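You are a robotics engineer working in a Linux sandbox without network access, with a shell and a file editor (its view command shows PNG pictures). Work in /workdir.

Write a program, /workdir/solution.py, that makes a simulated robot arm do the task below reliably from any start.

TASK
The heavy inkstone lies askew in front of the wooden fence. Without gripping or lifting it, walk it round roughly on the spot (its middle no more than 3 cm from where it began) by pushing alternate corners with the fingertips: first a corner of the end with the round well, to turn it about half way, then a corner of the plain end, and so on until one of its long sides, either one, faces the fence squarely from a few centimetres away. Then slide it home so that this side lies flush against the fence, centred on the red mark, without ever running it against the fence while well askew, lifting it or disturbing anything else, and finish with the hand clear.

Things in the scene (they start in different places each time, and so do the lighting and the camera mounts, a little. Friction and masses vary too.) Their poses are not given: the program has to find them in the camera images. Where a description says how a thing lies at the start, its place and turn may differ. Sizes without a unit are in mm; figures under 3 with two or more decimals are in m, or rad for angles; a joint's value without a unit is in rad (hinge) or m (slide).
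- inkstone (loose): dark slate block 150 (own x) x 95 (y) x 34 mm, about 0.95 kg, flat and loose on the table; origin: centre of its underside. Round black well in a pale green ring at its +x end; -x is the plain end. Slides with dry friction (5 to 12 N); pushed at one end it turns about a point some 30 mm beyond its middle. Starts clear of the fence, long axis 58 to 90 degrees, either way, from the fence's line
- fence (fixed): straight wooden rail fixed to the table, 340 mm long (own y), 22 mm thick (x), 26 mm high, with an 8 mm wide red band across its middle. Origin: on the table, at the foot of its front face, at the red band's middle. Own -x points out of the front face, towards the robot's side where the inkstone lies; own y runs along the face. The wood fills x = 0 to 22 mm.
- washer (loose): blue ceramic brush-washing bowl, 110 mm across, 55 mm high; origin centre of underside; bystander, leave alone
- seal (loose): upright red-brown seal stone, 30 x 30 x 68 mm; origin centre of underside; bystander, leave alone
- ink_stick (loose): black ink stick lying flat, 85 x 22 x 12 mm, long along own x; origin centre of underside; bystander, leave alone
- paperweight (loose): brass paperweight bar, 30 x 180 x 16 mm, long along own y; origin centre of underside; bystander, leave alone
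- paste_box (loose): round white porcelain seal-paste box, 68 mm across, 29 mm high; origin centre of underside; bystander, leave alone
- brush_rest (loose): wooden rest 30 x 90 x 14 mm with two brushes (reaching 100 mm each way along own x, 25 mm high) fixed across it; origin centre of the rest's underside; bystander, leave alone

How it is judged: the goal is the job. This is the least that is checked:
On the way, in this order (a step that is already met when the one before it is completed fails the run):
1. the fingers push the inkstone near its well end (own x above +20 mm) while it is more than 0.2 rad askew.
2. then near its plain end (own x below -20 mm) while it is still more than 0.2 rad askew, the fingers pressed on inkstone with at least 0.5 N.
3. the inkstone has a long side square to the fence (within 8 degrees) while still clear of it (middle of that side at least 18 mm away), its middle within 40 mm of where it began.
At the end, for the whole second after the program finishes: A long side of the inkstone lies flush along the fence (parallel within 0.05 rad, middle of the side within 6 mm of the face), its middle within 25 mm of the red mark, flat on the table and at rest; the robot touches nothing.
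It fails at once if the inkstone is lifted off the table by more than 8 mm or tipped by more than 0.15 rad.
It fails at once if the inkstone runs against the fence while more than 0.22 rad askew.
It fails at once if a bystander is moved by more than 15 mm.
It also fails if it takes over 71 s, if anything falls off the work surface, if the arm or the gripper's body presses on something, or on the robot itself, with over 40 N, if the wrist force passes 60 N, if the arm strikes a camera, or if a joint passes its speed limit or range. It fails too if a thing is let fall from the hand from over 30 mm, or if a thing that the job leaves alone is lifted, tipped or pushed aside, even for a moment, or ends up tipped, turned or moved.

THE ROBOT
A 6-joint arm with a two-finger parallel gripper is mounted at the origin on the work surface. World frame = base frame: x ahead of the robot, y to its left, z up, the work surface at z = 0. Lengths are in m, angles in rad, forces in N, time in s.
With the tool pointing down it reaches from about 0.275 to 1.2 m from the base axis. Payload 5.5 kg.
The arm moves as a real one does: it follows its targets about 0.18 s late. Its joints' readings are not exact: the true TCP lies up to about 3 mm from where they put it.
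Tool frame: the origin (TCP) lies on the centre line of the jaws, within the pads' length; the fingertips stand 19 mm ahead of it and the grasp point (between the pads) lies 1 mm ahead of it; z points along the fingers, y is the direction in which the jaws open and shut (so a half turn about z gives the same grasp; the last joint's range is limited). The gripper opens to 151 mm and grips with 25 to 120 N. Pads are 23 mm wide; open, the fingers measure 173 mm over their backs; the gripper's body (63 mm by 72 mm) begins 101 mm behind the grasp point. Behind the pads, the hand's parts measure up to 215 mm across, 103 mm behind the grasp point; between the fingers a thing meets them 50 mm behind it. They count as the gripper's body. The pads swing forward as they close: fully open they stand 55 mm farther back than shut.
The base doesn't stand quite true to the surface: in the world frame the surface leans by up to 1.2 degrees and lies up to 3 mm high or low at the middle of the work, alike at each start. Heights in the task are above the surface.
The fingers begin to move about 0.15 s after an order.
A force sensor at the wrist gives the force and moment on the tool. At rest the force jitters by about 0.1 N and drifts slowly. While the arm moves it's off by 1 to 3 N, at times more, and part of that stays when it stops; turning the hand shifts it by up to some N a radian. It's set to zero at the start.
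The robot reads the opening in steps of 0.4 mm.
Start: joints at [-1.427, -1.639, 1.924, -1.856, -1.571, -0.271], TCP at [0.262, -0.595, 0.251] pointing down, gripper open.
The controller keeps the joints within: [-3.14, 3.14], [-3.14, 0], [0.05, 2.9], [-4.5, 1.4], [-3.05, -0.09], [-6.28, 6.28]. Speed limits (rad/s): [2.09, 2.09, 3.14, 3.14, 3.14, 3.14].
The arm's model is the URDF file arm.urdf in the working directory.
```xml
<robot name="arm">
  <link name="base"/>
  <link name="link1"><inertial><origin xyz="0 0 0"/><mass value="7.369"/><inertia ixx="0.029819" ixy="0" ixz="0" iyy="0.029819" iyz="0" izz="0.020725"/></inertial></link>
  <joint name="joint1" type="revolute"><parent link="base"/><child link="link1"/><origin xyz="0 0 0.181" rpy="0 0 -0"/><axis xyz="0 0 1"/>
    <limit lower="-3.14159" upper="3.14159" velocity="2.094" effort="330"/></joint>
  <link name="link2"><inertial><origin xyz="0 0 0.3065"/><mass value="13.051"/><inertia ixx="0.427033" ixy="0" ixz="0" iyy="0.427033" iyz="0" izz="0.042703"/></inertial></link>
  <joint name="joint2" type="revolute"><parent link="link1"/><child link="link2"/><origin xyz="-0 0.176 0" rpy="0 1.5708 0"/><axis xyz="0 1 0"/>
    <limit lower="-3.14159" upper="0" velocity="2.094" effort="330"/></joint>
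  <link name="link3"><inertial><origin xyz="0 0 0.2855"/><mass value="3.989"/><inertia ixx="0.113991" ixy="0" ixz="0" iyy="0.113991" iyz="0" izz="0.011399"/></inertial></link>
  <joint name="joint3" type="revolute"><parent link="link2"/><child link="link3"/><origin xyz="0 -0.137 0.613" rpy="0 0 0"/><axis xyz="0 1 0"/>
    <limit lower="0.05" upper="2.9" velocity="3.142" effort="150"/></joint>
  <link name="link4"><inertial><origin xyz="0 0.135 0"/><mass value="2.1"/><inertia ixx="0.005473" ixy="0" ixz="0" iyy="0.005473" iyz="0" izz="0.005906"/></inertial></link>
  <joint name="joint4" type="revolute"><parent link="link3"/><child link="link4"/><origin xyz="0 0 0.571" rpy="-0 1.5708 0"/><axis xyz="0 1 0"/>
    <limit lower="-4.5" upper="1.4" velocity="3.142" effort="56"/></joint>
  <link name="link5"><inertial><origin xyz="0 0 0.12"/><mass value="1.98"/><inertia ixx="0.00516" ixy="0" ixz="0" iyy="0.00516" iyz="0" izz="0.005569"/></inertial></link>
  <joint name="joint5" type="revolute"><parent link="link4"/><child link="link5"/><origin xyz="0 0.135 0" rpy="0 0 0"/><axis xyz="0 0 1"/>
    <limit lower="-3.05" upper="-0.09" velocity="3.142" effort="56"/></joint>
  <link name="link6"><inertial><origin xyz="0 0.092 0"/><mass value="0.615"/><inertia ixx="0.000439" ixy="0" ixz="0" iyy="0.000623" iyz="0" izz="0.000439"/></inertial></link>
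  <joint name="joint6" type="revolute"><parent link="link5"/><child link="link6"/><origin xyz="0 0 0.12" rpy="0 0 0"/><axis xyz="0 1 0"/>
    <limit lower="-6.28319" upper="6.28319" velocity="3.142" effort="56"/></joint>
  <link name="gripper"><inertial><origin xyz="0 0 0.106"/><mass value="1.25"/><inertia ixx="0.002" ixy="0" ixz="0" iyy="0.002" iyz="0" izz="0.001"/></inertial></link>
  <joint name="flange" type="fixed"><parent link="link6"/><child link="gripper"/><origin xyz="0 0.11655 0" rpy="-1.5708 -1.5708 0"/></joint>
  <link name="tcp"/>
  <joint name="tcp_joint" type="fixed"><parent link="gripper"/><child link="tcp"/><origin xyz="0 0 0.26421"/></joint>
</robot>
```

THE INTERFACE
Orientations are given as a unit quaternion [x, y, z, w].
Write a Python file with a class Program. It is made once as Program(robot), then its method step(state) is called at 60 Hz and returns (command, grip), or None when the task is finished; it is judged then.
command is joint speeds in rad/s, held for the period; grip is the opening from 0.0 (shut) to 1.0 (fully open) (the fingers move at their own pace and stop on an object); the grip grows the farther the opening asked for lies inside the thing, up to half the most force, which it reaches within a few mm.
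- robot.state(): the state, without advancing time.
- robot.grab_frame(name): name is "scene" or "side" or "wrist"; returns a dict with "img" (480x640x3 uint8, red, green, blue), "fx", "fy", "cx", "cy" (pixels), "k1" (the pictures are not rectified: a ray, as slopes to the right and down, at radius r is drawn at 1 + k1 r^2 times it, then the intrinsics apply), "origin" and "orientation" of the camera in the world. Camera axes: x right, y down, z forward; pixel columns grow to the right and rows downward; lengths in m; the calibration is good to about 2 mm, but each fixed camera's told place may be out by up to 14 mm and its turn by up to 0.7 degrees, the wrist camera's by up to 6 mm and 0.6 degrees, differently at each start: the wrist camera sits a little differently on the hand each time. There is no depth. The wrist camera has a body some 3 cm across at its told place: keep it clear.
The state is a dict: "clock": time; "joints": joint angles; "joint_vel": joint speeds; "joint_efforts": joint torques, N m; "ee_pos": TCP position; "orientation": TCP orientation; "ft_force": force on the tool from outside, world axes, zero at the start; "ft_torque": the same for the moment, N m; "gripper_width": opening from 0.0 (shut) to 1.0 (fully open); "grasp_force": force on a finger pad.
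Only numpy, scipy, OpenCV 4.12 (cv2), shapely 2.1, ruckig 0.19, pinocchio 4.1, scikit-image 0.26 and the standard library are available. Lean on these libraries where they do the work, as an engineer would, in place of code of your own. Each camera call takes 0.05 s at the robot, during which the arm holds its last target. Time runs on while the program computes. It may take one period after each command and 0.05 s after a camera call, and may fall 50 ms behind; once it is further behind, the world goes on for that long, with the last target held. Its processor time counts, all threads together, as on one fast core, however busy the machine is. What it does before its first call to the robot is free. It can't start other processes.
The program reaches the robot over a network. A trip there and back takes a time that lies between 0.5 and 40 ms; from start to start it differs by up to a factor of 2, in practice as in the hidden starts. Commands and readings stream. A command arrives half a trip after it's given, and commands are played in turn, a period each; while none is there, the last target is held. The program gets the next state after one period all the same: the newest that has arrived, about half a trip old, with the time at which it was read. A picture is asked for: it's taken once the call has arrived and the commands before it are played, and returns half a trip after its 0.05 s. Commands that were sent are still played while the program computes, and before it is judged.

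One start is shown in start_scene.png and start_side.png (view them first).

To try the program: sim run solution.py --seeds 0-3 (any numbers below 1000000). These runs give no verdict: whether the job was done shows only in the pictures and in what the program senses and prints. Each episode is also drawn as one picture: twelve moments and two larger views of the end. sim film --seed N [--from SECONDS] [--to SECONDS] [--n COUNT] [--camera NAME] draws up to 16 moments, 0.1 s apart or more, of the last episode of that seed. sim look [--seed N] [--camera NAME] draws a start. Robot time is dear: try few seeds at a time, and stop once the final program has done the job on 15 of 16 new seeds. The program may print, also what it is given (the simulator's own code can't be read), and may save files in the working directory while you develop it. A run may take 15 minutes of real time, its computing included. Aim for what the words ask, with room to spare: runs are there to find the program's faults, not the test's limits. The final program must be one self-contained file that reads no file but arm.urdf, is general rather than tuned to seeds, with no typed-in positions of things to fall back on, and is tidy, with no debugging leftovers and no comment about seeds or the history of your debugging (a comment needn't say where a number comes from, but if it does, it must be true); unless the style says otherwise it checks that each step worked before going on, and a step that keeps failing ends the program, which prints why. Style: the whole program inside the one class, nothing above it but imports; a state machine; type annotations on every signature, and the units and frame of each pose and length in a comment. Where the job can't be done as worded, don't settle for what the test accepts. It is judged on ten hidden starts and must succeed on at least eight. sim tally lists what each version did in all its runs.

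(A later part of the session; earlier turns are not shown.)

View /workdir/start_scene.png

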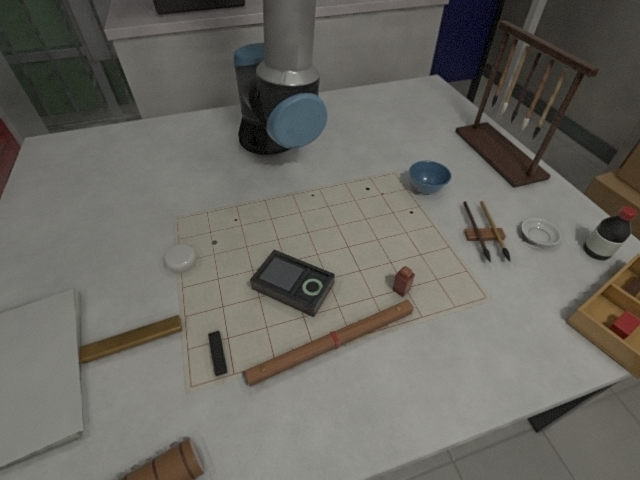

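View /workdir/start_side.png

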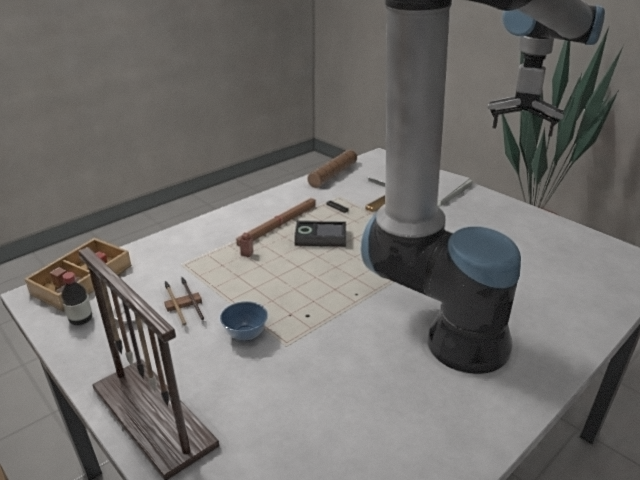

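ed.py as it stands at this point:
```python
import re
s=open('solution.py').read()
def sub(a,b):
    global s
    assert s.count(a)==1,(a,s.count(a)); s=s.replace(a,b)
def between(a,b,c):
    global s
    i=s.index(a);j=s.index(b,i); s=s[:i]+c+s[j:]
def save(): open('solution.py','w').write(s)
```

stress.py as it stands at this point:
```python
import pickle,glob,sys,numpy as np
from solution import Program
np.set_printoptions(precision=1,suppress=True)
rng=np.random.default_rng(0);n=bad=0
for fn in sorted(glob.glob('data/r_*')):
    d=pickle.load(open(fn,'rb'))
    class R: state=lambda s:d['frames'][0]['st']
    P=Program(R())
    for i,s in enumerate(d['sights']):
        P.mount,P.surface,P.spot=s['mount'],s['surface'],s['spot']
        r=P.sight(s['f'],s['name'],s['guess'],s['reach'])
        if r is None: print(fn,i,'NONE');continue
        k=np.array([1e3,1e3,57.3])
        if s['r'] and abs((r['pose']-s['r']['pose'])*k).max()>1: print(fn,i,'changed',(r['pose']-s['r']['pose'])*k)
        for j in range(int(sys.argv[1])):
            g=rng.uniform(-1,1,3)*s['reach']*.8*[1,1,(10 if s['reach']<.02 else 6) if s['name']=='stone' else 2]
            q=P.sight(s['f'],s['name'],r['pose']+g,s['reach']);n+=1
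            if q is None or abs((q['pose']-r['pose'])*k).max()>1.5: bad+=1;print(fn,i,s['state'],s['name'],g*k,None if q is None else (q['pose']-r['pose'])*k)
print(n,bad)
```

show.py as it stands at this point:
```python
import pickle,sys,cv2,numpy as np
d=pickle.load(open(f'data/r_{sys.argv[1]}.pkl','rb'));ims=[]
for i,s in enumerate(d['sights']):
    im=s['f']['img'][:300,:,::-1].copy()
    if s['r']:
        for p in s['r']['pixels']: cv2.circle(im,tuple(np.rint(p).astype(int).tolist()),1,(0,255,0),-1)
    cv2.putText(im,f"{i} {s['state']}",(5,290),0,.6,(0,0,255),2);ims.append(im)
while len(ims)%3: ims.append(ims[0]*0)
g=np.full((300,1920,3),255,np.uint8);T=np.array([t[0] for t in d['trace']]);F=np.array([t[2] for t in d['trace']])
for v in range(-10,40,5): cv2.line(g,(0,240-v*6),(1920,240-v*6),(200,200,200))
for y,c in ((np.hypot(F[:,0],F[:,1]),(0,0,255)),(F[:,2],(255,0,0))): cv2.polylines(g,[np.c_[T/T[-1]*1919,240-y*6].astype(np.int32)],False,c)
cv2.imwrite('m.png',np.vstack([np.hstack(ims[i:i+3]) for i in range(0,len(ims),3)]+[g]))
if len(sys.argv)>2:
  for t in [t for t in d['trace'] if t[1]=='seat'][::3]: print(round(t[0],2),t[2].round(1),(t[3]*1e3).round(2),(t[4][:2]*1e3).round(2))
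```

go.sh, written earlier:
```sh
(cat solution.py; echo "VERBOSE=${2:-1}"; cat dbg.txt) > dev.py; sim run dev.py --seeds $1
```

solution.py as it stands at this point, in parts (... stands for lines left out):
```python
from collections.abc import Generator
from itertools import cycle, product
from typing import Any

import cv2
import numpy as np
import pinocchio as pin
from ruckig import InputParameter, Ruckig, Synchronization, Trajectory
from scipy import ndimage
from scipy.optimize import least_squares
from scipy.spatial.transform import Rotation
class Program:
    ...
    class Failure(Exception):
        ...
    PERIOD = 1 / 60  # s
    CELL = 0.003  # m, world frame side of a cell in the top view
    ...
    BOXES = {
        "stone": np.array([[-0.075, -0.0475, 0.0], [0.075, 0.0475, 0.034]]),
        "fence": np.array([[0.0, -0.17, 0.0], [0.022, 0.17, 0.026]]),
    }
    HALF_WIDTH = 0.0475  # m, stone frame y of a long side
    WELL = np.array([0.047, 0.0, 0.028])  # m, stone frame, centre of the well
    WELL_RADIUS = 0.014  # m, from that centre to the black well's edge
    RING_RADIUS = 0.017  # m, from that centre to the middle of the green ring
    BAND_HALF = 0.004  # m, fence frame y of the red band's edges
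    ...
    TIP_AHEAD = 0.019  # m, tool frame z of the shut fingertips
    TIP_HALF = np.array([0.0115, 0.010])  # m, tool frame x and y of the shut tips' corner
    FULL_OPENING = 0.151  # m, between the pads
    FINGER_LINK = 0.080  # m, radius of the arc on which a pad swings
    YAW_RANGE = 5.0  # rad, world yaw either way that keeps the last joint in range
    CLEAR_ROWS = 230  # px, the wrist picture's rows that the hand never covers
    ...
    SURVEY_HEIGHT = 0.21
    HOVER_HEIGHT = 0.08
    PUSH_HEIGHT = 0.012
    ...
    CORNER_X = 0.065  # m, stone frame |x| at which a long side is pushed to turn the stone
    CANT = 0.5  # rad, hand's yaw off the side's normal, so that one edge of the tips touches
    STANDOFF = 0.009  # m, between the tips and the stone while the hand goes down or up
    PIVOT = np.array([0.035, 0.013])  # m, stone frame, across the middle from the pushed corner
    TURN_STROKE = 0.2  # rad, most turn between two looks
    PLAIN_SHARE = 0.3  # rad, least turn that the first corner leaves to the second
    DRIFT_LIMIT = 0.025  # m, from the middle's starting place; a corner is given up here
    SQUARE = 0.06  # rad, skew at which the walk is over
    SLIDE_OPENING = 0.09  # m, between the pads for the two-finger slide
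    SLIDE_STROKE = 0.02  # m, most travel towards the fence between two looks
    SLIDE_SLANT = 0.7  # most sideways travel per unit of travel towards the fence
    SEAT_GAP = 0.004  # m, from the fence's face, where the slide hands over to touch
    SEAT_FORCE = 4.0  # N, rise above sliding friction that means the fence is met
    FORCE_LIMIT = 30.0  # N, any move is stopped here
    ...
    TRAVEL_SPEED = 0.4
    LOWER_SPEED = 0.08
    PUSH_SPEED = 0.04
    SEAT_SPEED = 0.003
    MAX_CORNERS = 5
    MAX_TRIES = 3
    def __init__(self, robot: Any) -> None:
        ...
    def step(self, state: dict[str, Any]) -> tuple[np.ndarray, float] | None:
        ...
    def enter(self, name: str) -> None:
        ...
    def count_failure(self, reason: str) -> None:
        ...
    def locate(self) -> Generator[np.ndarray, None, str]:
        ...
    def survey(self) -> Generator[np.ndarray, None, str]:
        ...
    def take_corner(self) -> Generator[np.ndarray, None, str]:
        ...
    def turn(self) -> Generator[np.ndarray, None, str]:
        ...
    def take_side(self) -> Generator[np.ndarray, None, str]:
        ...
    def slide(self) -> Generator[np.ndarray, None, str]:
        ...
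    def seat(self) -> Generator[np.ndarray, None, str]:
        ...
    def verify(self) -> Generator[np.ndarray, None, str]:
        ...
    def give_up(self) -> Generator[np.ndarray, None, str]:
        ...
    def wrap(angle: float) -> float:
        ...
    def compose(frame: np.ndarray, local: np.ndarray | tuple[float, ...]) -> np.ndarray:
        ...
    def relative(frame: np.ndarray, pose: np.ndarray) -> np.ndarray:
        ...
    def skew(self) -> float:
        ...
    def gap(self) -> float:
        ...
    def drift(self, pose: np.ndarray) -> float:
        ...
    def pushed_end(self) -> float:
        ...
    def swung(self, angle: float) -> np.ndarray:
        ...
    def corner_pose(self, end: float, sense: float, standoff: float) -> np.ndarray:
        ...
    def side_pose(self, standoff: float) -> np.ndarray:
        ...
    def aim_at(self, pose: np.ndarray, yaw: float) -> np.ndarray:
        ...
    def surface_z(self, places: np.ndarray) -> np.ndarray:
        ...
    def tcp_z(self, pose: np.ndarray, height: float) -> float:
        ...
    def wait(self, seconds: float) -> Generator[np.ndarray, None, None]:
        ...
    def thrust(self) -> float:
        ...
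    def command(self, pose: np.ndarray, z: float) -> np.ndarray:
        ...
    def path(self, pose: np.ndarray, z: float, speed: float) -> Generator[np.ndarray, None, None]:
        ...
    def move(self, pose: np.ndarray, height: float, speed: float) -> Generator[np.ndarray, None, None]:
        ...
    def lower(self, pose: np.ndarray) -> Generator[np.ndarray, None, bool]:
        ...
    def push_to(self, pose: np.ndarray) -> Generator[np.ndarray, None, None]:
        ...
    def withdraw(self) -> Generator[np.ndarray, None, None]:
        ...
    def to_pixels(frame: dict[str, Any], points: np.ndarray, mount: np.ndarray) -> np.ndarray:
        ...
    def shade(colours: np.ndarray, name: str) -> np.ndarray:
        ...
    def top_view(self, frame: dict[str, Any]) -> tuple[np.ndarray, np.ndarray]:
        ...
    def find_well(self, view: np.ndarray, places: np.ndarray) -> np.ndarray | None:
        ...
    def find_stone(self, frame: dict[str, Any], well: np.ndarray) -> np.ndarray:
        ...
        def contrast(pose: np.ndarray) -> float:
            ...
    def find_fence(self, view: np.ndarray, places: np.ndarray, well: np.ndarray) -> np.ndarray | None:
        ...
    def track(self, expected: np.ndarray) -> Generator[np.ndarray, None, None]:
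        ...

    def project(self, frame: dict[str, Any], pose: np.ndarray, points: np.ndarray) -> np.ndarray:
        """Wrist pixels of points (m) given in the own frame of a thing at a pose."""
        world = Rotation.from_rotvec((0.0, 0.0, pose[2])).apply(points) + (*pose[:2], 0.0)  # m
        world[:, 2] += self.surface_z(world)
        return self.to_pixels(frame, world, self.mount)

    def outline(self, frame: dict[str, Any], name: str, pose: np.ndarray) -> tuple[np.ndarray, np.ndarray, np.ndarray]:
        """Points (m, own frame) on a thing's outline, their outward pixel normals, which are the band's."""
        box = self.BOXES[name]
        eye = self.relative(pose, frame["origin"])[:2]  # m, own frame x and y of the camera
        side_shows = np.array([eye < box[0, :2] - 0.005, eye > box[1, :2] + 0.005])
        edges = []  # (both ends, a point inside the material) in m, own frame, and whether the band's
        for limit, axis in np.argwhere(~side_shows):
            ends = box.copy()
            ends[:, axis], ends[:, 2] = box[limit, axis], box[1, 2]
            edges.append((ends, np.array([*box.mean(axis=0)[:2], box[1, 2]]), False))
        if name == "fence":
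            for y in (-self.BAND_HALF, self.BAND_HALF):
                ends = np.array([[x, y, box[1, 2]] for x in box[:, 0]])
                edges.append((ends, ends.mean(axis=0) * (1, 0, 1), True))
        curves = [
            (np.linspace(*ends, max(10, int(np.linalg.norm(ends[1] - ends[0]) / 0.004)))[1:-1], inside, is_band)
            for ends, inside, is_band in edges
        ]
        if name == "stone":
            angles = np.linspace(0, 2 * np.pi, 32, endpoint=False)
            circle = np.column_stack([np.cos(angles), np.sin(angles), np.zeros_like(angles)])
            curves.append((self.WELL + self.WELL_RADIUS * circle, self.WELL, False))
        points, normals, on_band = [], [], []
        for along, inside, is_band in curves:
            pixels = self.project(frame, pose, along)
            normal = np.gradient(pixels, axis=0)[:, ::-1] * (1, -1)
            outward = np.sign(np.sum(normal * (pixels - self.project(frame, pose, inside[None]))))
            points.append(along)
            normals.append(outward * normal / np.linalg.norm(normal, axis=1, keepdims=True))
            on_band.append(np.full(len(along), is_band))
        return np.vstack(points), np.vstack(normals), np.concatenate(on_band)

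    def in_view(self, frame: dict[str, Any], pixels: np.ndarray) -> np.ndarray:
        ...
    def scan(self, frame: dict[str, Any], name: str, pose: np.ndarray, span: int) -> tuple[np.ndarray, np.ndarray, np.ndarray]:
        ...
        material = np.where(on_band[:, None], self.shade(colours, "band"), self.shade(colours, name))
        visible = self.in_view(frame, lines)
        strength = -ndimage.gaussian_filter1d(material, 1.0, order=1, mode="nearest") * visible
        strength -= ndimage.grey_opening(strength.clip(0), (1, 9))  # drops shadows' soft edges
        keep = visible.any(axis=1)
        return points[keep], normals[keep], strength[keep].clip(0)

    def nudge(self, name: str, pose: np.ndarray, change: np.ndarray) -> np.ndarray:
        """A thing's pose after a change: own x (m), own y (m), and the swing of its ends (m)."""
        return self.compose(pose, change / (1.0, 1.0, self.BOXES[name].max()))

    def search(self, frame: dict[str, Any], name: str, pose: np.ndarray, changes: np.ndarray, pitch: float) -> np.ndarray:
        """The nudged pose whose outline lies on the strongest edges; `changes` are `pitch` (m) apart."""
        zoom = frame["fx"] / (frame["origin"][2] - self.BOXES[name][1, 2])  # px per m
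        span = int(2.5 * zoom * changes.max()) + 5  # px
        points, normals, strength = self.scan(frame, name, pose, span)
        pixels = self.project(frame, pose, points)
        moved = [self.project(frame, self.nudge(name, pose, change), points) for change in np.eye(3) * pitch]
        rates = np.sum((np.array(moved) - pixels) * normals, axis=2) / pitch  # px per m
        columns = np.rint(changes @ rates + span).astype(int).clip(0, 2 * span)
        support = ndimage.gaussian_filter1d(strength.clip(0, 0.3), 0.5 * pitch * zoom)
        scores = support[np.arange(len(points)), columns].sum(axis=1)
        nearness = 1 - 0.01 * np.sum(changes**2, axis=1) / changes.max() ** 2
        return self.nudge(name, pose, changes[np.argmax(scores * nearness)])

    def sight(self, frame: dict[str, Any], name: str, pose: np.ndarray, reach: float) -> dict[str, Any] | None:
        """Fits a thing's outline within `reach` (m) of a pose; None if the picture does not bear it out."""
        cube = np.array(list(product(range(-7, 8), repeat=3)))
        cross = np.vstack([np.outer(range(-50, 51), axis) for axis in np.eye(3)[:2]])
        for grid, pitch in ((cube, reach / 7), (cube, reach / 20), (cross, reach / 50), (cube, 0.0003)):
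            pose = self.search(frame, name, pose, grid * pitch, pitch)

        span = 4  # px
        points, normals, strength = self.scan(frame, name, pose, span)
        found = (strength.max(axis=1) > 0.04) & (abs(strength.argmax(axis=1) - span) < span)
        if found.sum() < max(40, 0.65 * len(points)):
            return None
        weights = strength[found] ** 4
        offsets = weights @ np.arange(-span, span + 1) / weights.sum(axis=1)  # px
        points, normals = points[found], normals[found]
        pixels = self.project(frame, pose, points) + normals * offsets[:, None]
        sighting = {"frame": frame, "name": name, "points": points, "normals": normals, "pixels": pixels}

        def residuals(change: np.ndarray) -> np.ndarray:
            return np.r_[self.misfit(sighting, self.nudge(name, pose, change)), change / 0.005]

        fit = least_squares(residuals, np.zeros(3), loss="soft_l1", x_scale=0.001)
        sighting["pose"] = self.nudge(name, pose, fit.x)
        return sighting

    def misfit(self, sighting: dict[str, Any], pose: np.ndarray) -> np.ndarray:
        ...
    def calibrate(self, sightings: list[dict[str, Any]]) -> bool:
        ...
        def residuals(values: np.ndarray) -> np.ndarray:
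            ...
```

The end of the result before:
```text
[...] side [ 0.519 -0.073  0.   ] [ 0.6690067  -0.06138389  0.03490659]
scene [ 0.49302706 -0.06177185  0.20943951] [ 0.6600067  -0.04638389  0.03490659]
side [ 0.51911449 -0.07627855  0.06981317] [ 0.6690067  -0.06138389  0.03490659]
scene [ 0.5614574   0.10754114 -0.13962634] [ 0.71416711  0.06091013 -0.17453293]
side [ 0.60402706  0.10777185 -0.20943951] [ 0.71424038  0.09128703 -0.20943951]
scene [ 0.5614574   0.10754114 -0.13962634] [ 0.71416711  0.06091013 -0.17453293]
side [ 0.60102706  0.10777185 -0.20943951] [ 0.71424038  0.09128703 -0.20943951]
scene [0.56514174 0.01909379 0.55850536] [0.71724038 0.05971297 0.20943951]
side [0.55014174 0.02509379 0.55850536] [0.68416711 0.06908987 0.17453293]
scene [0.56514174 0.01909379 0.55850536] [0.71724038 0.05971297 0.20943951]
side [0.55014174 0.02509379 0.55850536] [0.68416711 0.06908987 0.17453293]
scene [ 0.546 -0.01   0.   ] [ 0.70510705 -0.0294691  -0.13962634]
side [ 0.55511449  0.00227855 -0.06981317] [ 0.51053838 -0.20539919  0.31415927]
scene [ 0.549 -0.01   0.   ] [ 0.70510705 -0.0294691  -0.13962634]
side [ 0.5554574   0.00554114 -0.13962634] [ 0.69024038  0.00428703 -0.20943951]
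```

```bash
cd /workdir; python3 - <<'E'
from ed import *
between("    def outline(","    def nudge(",'''    def edges(self, name: str, eye: np.ndarray) -> Iterator[tuple[np.ndarray, np.ndarray, bool]]:
        """A thing's edges as (points along it, a point inside it, whether it is the band's or well's).

        Points and the camera's x and y, `eye`, are in m in the thing's own frame. A top edge
        counts only where the side below it is hidden, so that it stands out against the table.
        """
        box = self.BOXES[name]
        top = np.array([*box.mean(axis=0)[:2], box[1, 2]])  # m, own frame, middle of the top
        for limit, axis in np.argwhere([eye > box[0, :2] - 0.005, eye < box[1, :2] + 0.005]):
            ends = box.copy()  # m, own frame
            ends[:, axis], ends[:, 2] = box[limit, axis], top[2]
            yield np.linspace(*ends, max(10, int(np.ptp(ends[:, 1 - axis]) / 0.004)))[1:-1], top, False
        if name == "fence":
            for y in (-self.BAND_HALF, self.BAND_HALF):
                yield np.linspace((box[0, 0], y, top[2]), (box[1, 0], y, top[2]), 18)[1:-1], top, True
        else:
            angles = np.linspace(0, 2 * np.pi, 32, endpoint=False)
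            circle = np.column_stack([np.cos(angles), np.sin(angles), np.zeros_like(angles)])
            yield self.WELL + self.WELL_RADIUS * circle, self.WELL, True

    def scan(self, frame: dict[str, Any], name: str, pose: np.ndarray, span: int) -> list[np.ndarray]:
        """Samples a wrist picture `span` px each way across the edges of a thing at a pose.

        Gives, for each edge point in view: the point (m, own frame), its outward normal in
        the picture, the edge strength along that normal, and whether it is the band's or well's.
        """
        corner = (frame["img"].shape[1] - 3, self.CLEAR_ROWS)  # px, far corner of the clear view
        rows = []
        for points, inside, is_mark in self.edges(name, self.relative(pose, frame["origin"])[:2]):
            pixels = self.project(frame, pose, points)
            normals = np.gradient(pixels, axis=0)[:, ::-1] * (1, -1)
            outward = np.sign(np.sum(normals * (pixels - self.project(frame, pose, inside[None]))))
            normals *= outward / np.linalg.norm(normals, axis=1, keepdims=True)
            lines = (pixels[:, None] + normals[:, None] * np.arange(-span, span + 1)[:, None]).astype(np.float32)
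            colours = cv2.remap(frame["img"], lines, None, cv2.INTER_LINEAR, borderMode=cv2.BORDER_REPLICATE)
            material = self.shade(colours, "band" if is_mark and name == "fence" else name)
            strength = ndimage.gaussian_filter1d(-material, 1.0, order=1, mode="nearest").clip(0)
            strength -= ndimage.grey_opening(strength, (1, 9))  # drops shadows' soft edges
            visible = np.all((lines > 2) & (lines < corner), axis=-1)
            row = (points, normals, strength * visible, np.full(len(points), is_mark))
            rows.append([values[visible.any(axis=1)] for values in row])
        return [np.concatenate(values) for values in zip(*rows)]

''')
sub("import Generator","import Generator, Iterator")
sub('''        points, normals, strength = self.scan(frame, name, pose, span)
        pixels''','''        points, normals, strength, _ = self.scan(frame, name, pose, span)
        if len(points) == 0:
            return pose
        pixels''')
sub("points, normals, strength = self.scan","points, normals, strength, on_mark = self.scan")
sub("0.65 * len(points)):","0.65 * len(points)) or found[on_mark].sum() < 20:")
sub("range(-50, 51)","range(-100, 101)")
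sub("span = int(2.5 * zoom * changes.max()) + 5","span = int(zoom * abs(changes).sum(axis=1).max()) + 5")
save()
E
python3 stress.py 20 | grep -v changed; sh go.sh 21-23
```

```text
1080 0
seed 21: ran (21.86 s, 0.55 s of it while the program computed)
  peaks (forces smoothed over 0.04 s; joint_speed as a share of its limit): {'wrist_N': 1.89, 'joint_speed': 0.61}
  printed:
    cal True [-0.0009  0.0022  0.0015  0.0016 -0.0044 -0.0032] [0.0007 0.0114 0.0057] [ 0.542 -0.004] [0.36, 0.54, 0.33, 0.3]
    cal True [-0.001   0.0023  0.0015  0.0018 -0.0043 -0.0028] [0.0007 0.011  0.0054] [ 0.542 -0.004] [0.39, 0.55, 0.31, 0.31]
    9.5 take_corner rel [-141.2   38.5    4.1] err [ 0.  -0.  -0.1] hand [ 61.8 -71.3 118.7] drift 0.0 F [ 0.1 -0.1  0.2] 105
    12.2 turn rel [-140.1   45.4   14.4] err [-0.2  0.1 -0.4] hand [ 62.5 -62.  119.1] drift 7.0 F [-1.2 -1.1  0.5] 85
    13.3 turn rel [-140.1   52.5   25.3] err [-0.  0.  0.] hand [ 62.5 -62.1 119.1] drift 14.0 F [-1.2 -1.1  0.5] 85
    14.4 turn rel [-141.5   59.5   36.2] err [-0.   0.1 -0. ] hand [ 62.5 -62.1 119.1] drift 21.0 F [-1.1 -1.1 -0. ] 85
    15.4 turn rel [-142.8   63.4   42.5] err [-0. -0.  0.] hand [ 62.5 -62.1 119.1] drift 24.9 F [-0.7 -1.2 -0.2] 85
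    Stopping in state take_corner: the wrist camera has lost the inkstone
    log 1.0122-0.1798 corners 1 maxdrift 24.9 start [-0.1412  0.0385  0.0722]
seed 22: ran (35.84 s, 0.52 s of it while the program computed)
  peaks (forces smoothed over 0.04 s; joint_speed as a share of its limit): {'wrist_N': 15.97, 'joint_speed': 0.6}
  printed:
    cal True [-0.0023 -0.0025 -0.0026 -0.0046  0.0003  0.0008] [-0.0014  0.0076  0.0039] [ 0.458 -0.052] [0.33, 0.53, 0.31, 0.4]
    cal True [-0.0021 -0.0026 -0.0027 -0.005   0.0002 -0.0001] [-0.0014  0.0093  0.0054] [ 0.458 -0.052] [0.27, 0.52, 0.34, 0.42]
    9.2 take_corner rel [-146.3   39.4   49.8] err [-0.  0. -0.] hand [ 61.8 -71.4 118.7] drift 0.0 F [0.3 0.1 0.4] 107
    11.9 turn rel [-150.4   44.8   59.8] err [-0.2  0.3 -0. ] hand [ 62.  -62.7 118.7] drift 6.8 F [-0.6 -1.2 -0.4] 87
    13.0 turn rel [-155.1   49.5   70. ] err [-0.   0.   0.1] hand [ 61.9 -62.8 118.6] drift 13.3 F [-0.2 -0.8 -0.9] 87
    16.9 take_corner rel [-155.2   49.6   70.2] err [0.1 0.2 0.2] hand [-61.6  71.4 -61.5] drift 13.6 F [0.1 0.  0.1] 98
    19.5 turn rel [-149.5   46.4   79.9] err [ 0.6 -0.3 -0.1] hand [-62.5  62.6 -61.2] drift 7.7 F [0.7 1.6 1.2] 74
    20.5 turn rel [-143.6   43.7   90. ] err [0.1 0.  0. ] hand [-62.6  62.6 -61.2] drift 5.1 F [1.  1.1 1.3] 75
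    22.9 take_side rel [-143.5   43.4   90.2] err [-0.3 -0.1  0.1] hand [  0.5  68.1 -90.1] drift 4.9 F [-0.3  0.   0.3] 144
    25.6 slide rel [-126.3   33.9   90.5] err [1.3 1.2 0.5] hand [ -0.8  59.8 -90.5] drift 20.7 F [1.5 3.  2.6] 101
    26.7 slide rel [-107.6   23.3   90. ] err [0. 0. 0.] hand [ -0.8  59.8 -90.5] drift 41.9 F [1.4 2.6 2.8] 101
    27.8 slide rel [-88.9  13.6  90. ] err [-0. -0. -0.] hand [ -0.8  59.8 -90.5] drift 62.9 F [1.3 2.8 2.8] 101
    28.8 slide rel [-70.2   5.1  90. ] err [ 0. -0.  0.] hand [ -0.8  59.8 -90.5] drift 83.5 F [1.1 3.2 3.1] 101
    30.3 slide rel [-50.1  -0.3  90.1] err [-0.3 -1.4  0.1] hand [ -0.4  61.2 -90.6] drift 104.1 F [0.7 3.7 3.6] 93
    34.5 verify rel [-47.   -0.8  90.2] err [-0.4 -3.1  0.1] hand [ 22.6  53.  -90.2] drift 107.1 F [-0.4 -0.2  0.1] 140
    The inkstone is home: gap -0.5 mm, skew 0.004 rad, -0.8 mm off the mark
    log 1.0219-0.1364 corners 2 maxdrift 13.3 start [-0.1463  0.0394  0.8692]
seed 23: ran (38.96 s, 0.53 s of it while the program computed)
  peaks (forces smoothed over 0.04 s; joint_speed as a share of its limit): {'wrist_N': 17.28, 'joint_speed': 0.61}
  printed:
    cal True [-0.0014 -0.0001  0.0032  0.0099 -0.0035 -0.0043] [0.0029 0.0097 0.0064] [0.605 0.14 ] [0.34, 0.51, 0.36, 0.19]
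    cal True [-0.0017 -0.0003  0.0032  0.0093 -0.0024 -0.0048] [0.0032 0.0113 0.007 ] [0.605 0.14 ] [0.32, 0.53, 0.41, 0.3]
    9.9 take_corner rel [-140.7   28.2   10.7] err [-0.   0.2 -0.1] hand [ 61.9 -71.5 118.8] drift 0.2 F [-0.8 -0.2  0.2] 108
    12.6 turn rel [-140.4   34.4   20.3] err [-0.3 -0.1 -0.4] hand [ 62.4 -61.9 119. ] drift 6.4 F [-1.7 -1.2  0.5] 84
    13.6 turn rel [-141.    41.    30.3] err [-0.1  0.1  0. ] hand [ 62.5 -61.9 119. ] drift 12.9 F [-1.9 -1.3 -0.1] 83
    14.8 turn rel [-142.7   47.3   40.4] err [-0.  0.  0.] hand [ 62.5 -62.  119. ] drift 19.4 F [-1.9 -0.9 -0.2] 83
    15.8 turn rel [-145.2   52.6   49.4] err [-0.  0.  0.] hand [ 62.5 -62.  119. ] drift 25.0 F [-1.6 -0.8 -0.5] 82
    19.7 take_corner rel [-145.2   52.6   49.7] err [-0.   0.   0.3] hand [-61.3  71.7 -61.7] drift 25.0 F [-0.   0.3  0. ] 98
    22.5 turn rel [-141.4   47.4   59.6] err [ 0.2  0.1 -0.2] hand [-62.2  62.1 -61.1] drift 19.4 F [1.  2.1 0.7] 69
    23.6 turn rel [-136.8   42.6   69.7] err [-0.  -0.1 -0. ] hand [-62.2  62.1 -61.1] drift 15.1 F [1.  2.3 1.7] 68
    24.6 turn rel [-131.4   38.8   79.8] err [ 0. -0. -0.] hand [-62.3  62.1 -61.1] drift 14.2 F [1.1 2.1 1.7] 69
    25.6 turn rel [-125.4   36.    90. ] err [ 0. -0. -0.] hand [-62.3  62.1 -61. ] drift 17.2 F [1.3 2.3 1.1] 69
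    28.1 take_side rel [-125.4   36.2   90. ] err [0.2 0.  0.1] hand [ -0.2  68.  -90.1] drift 17.3 F [-0.1  0.2 -0.3] 144
    30.7 slide rel [-108.8   26.2   90.2] err [1.3 1.9 0.2] hand [ -1.2  59.1 -90.2] drift 31.9 F [2.3 3.6 2.7] 101
    31.7 slide rel [-89.7  15.3  90. ] err [ 0. -0.  0.] hand [ -1.2  59.2 -90.2] drift 52.5 F [2.2 3.7 3. ] 101
    32.7 slide rel [-70.6   5.7  90. ] err [-0. -0. -0.] hand [ -1.2  59.2 -90.2] drift 73.5 F [2.1 4.2 3.8] 101
    33.7 slide rel [-51.5  -0.1  90.1] err [-0.1 -0.   0.1] hand [ -1.   59.2 -90.3] drift 93.5 F [1.5 4.6 4.5] 100
    37.6 verify rel [-47.   -0.3  90.4] err [-0.2 -4.5  0.3] hand [ 22.5  54.3 -90.4] drift 97.8 F [0.4 0.1 0.1] 142
    The inkstone is home: gap -0.5 mm, skew 0.006 rad, -0.3 mm off the mark
    log 1.0157-0.1513 corners 2 maxdrift 25.0 start [-0.1407  0.0282  0.1871]
seed 21 drawn, picture: /workdir/pics/film_12_21.png
seed 22 drawn, picture: /workdir/pics/film_12_22.png
seed 23 drawn, picture: /workdir/pics/film_12_23.png
3 run
```

```bash
cd /workdir; python3 show.py 1.0219-0.1364; cp m.png m2.png; python3 show.py 1.0122-0.1798
```

View /workdir/m.png

View /workdir/m2.png

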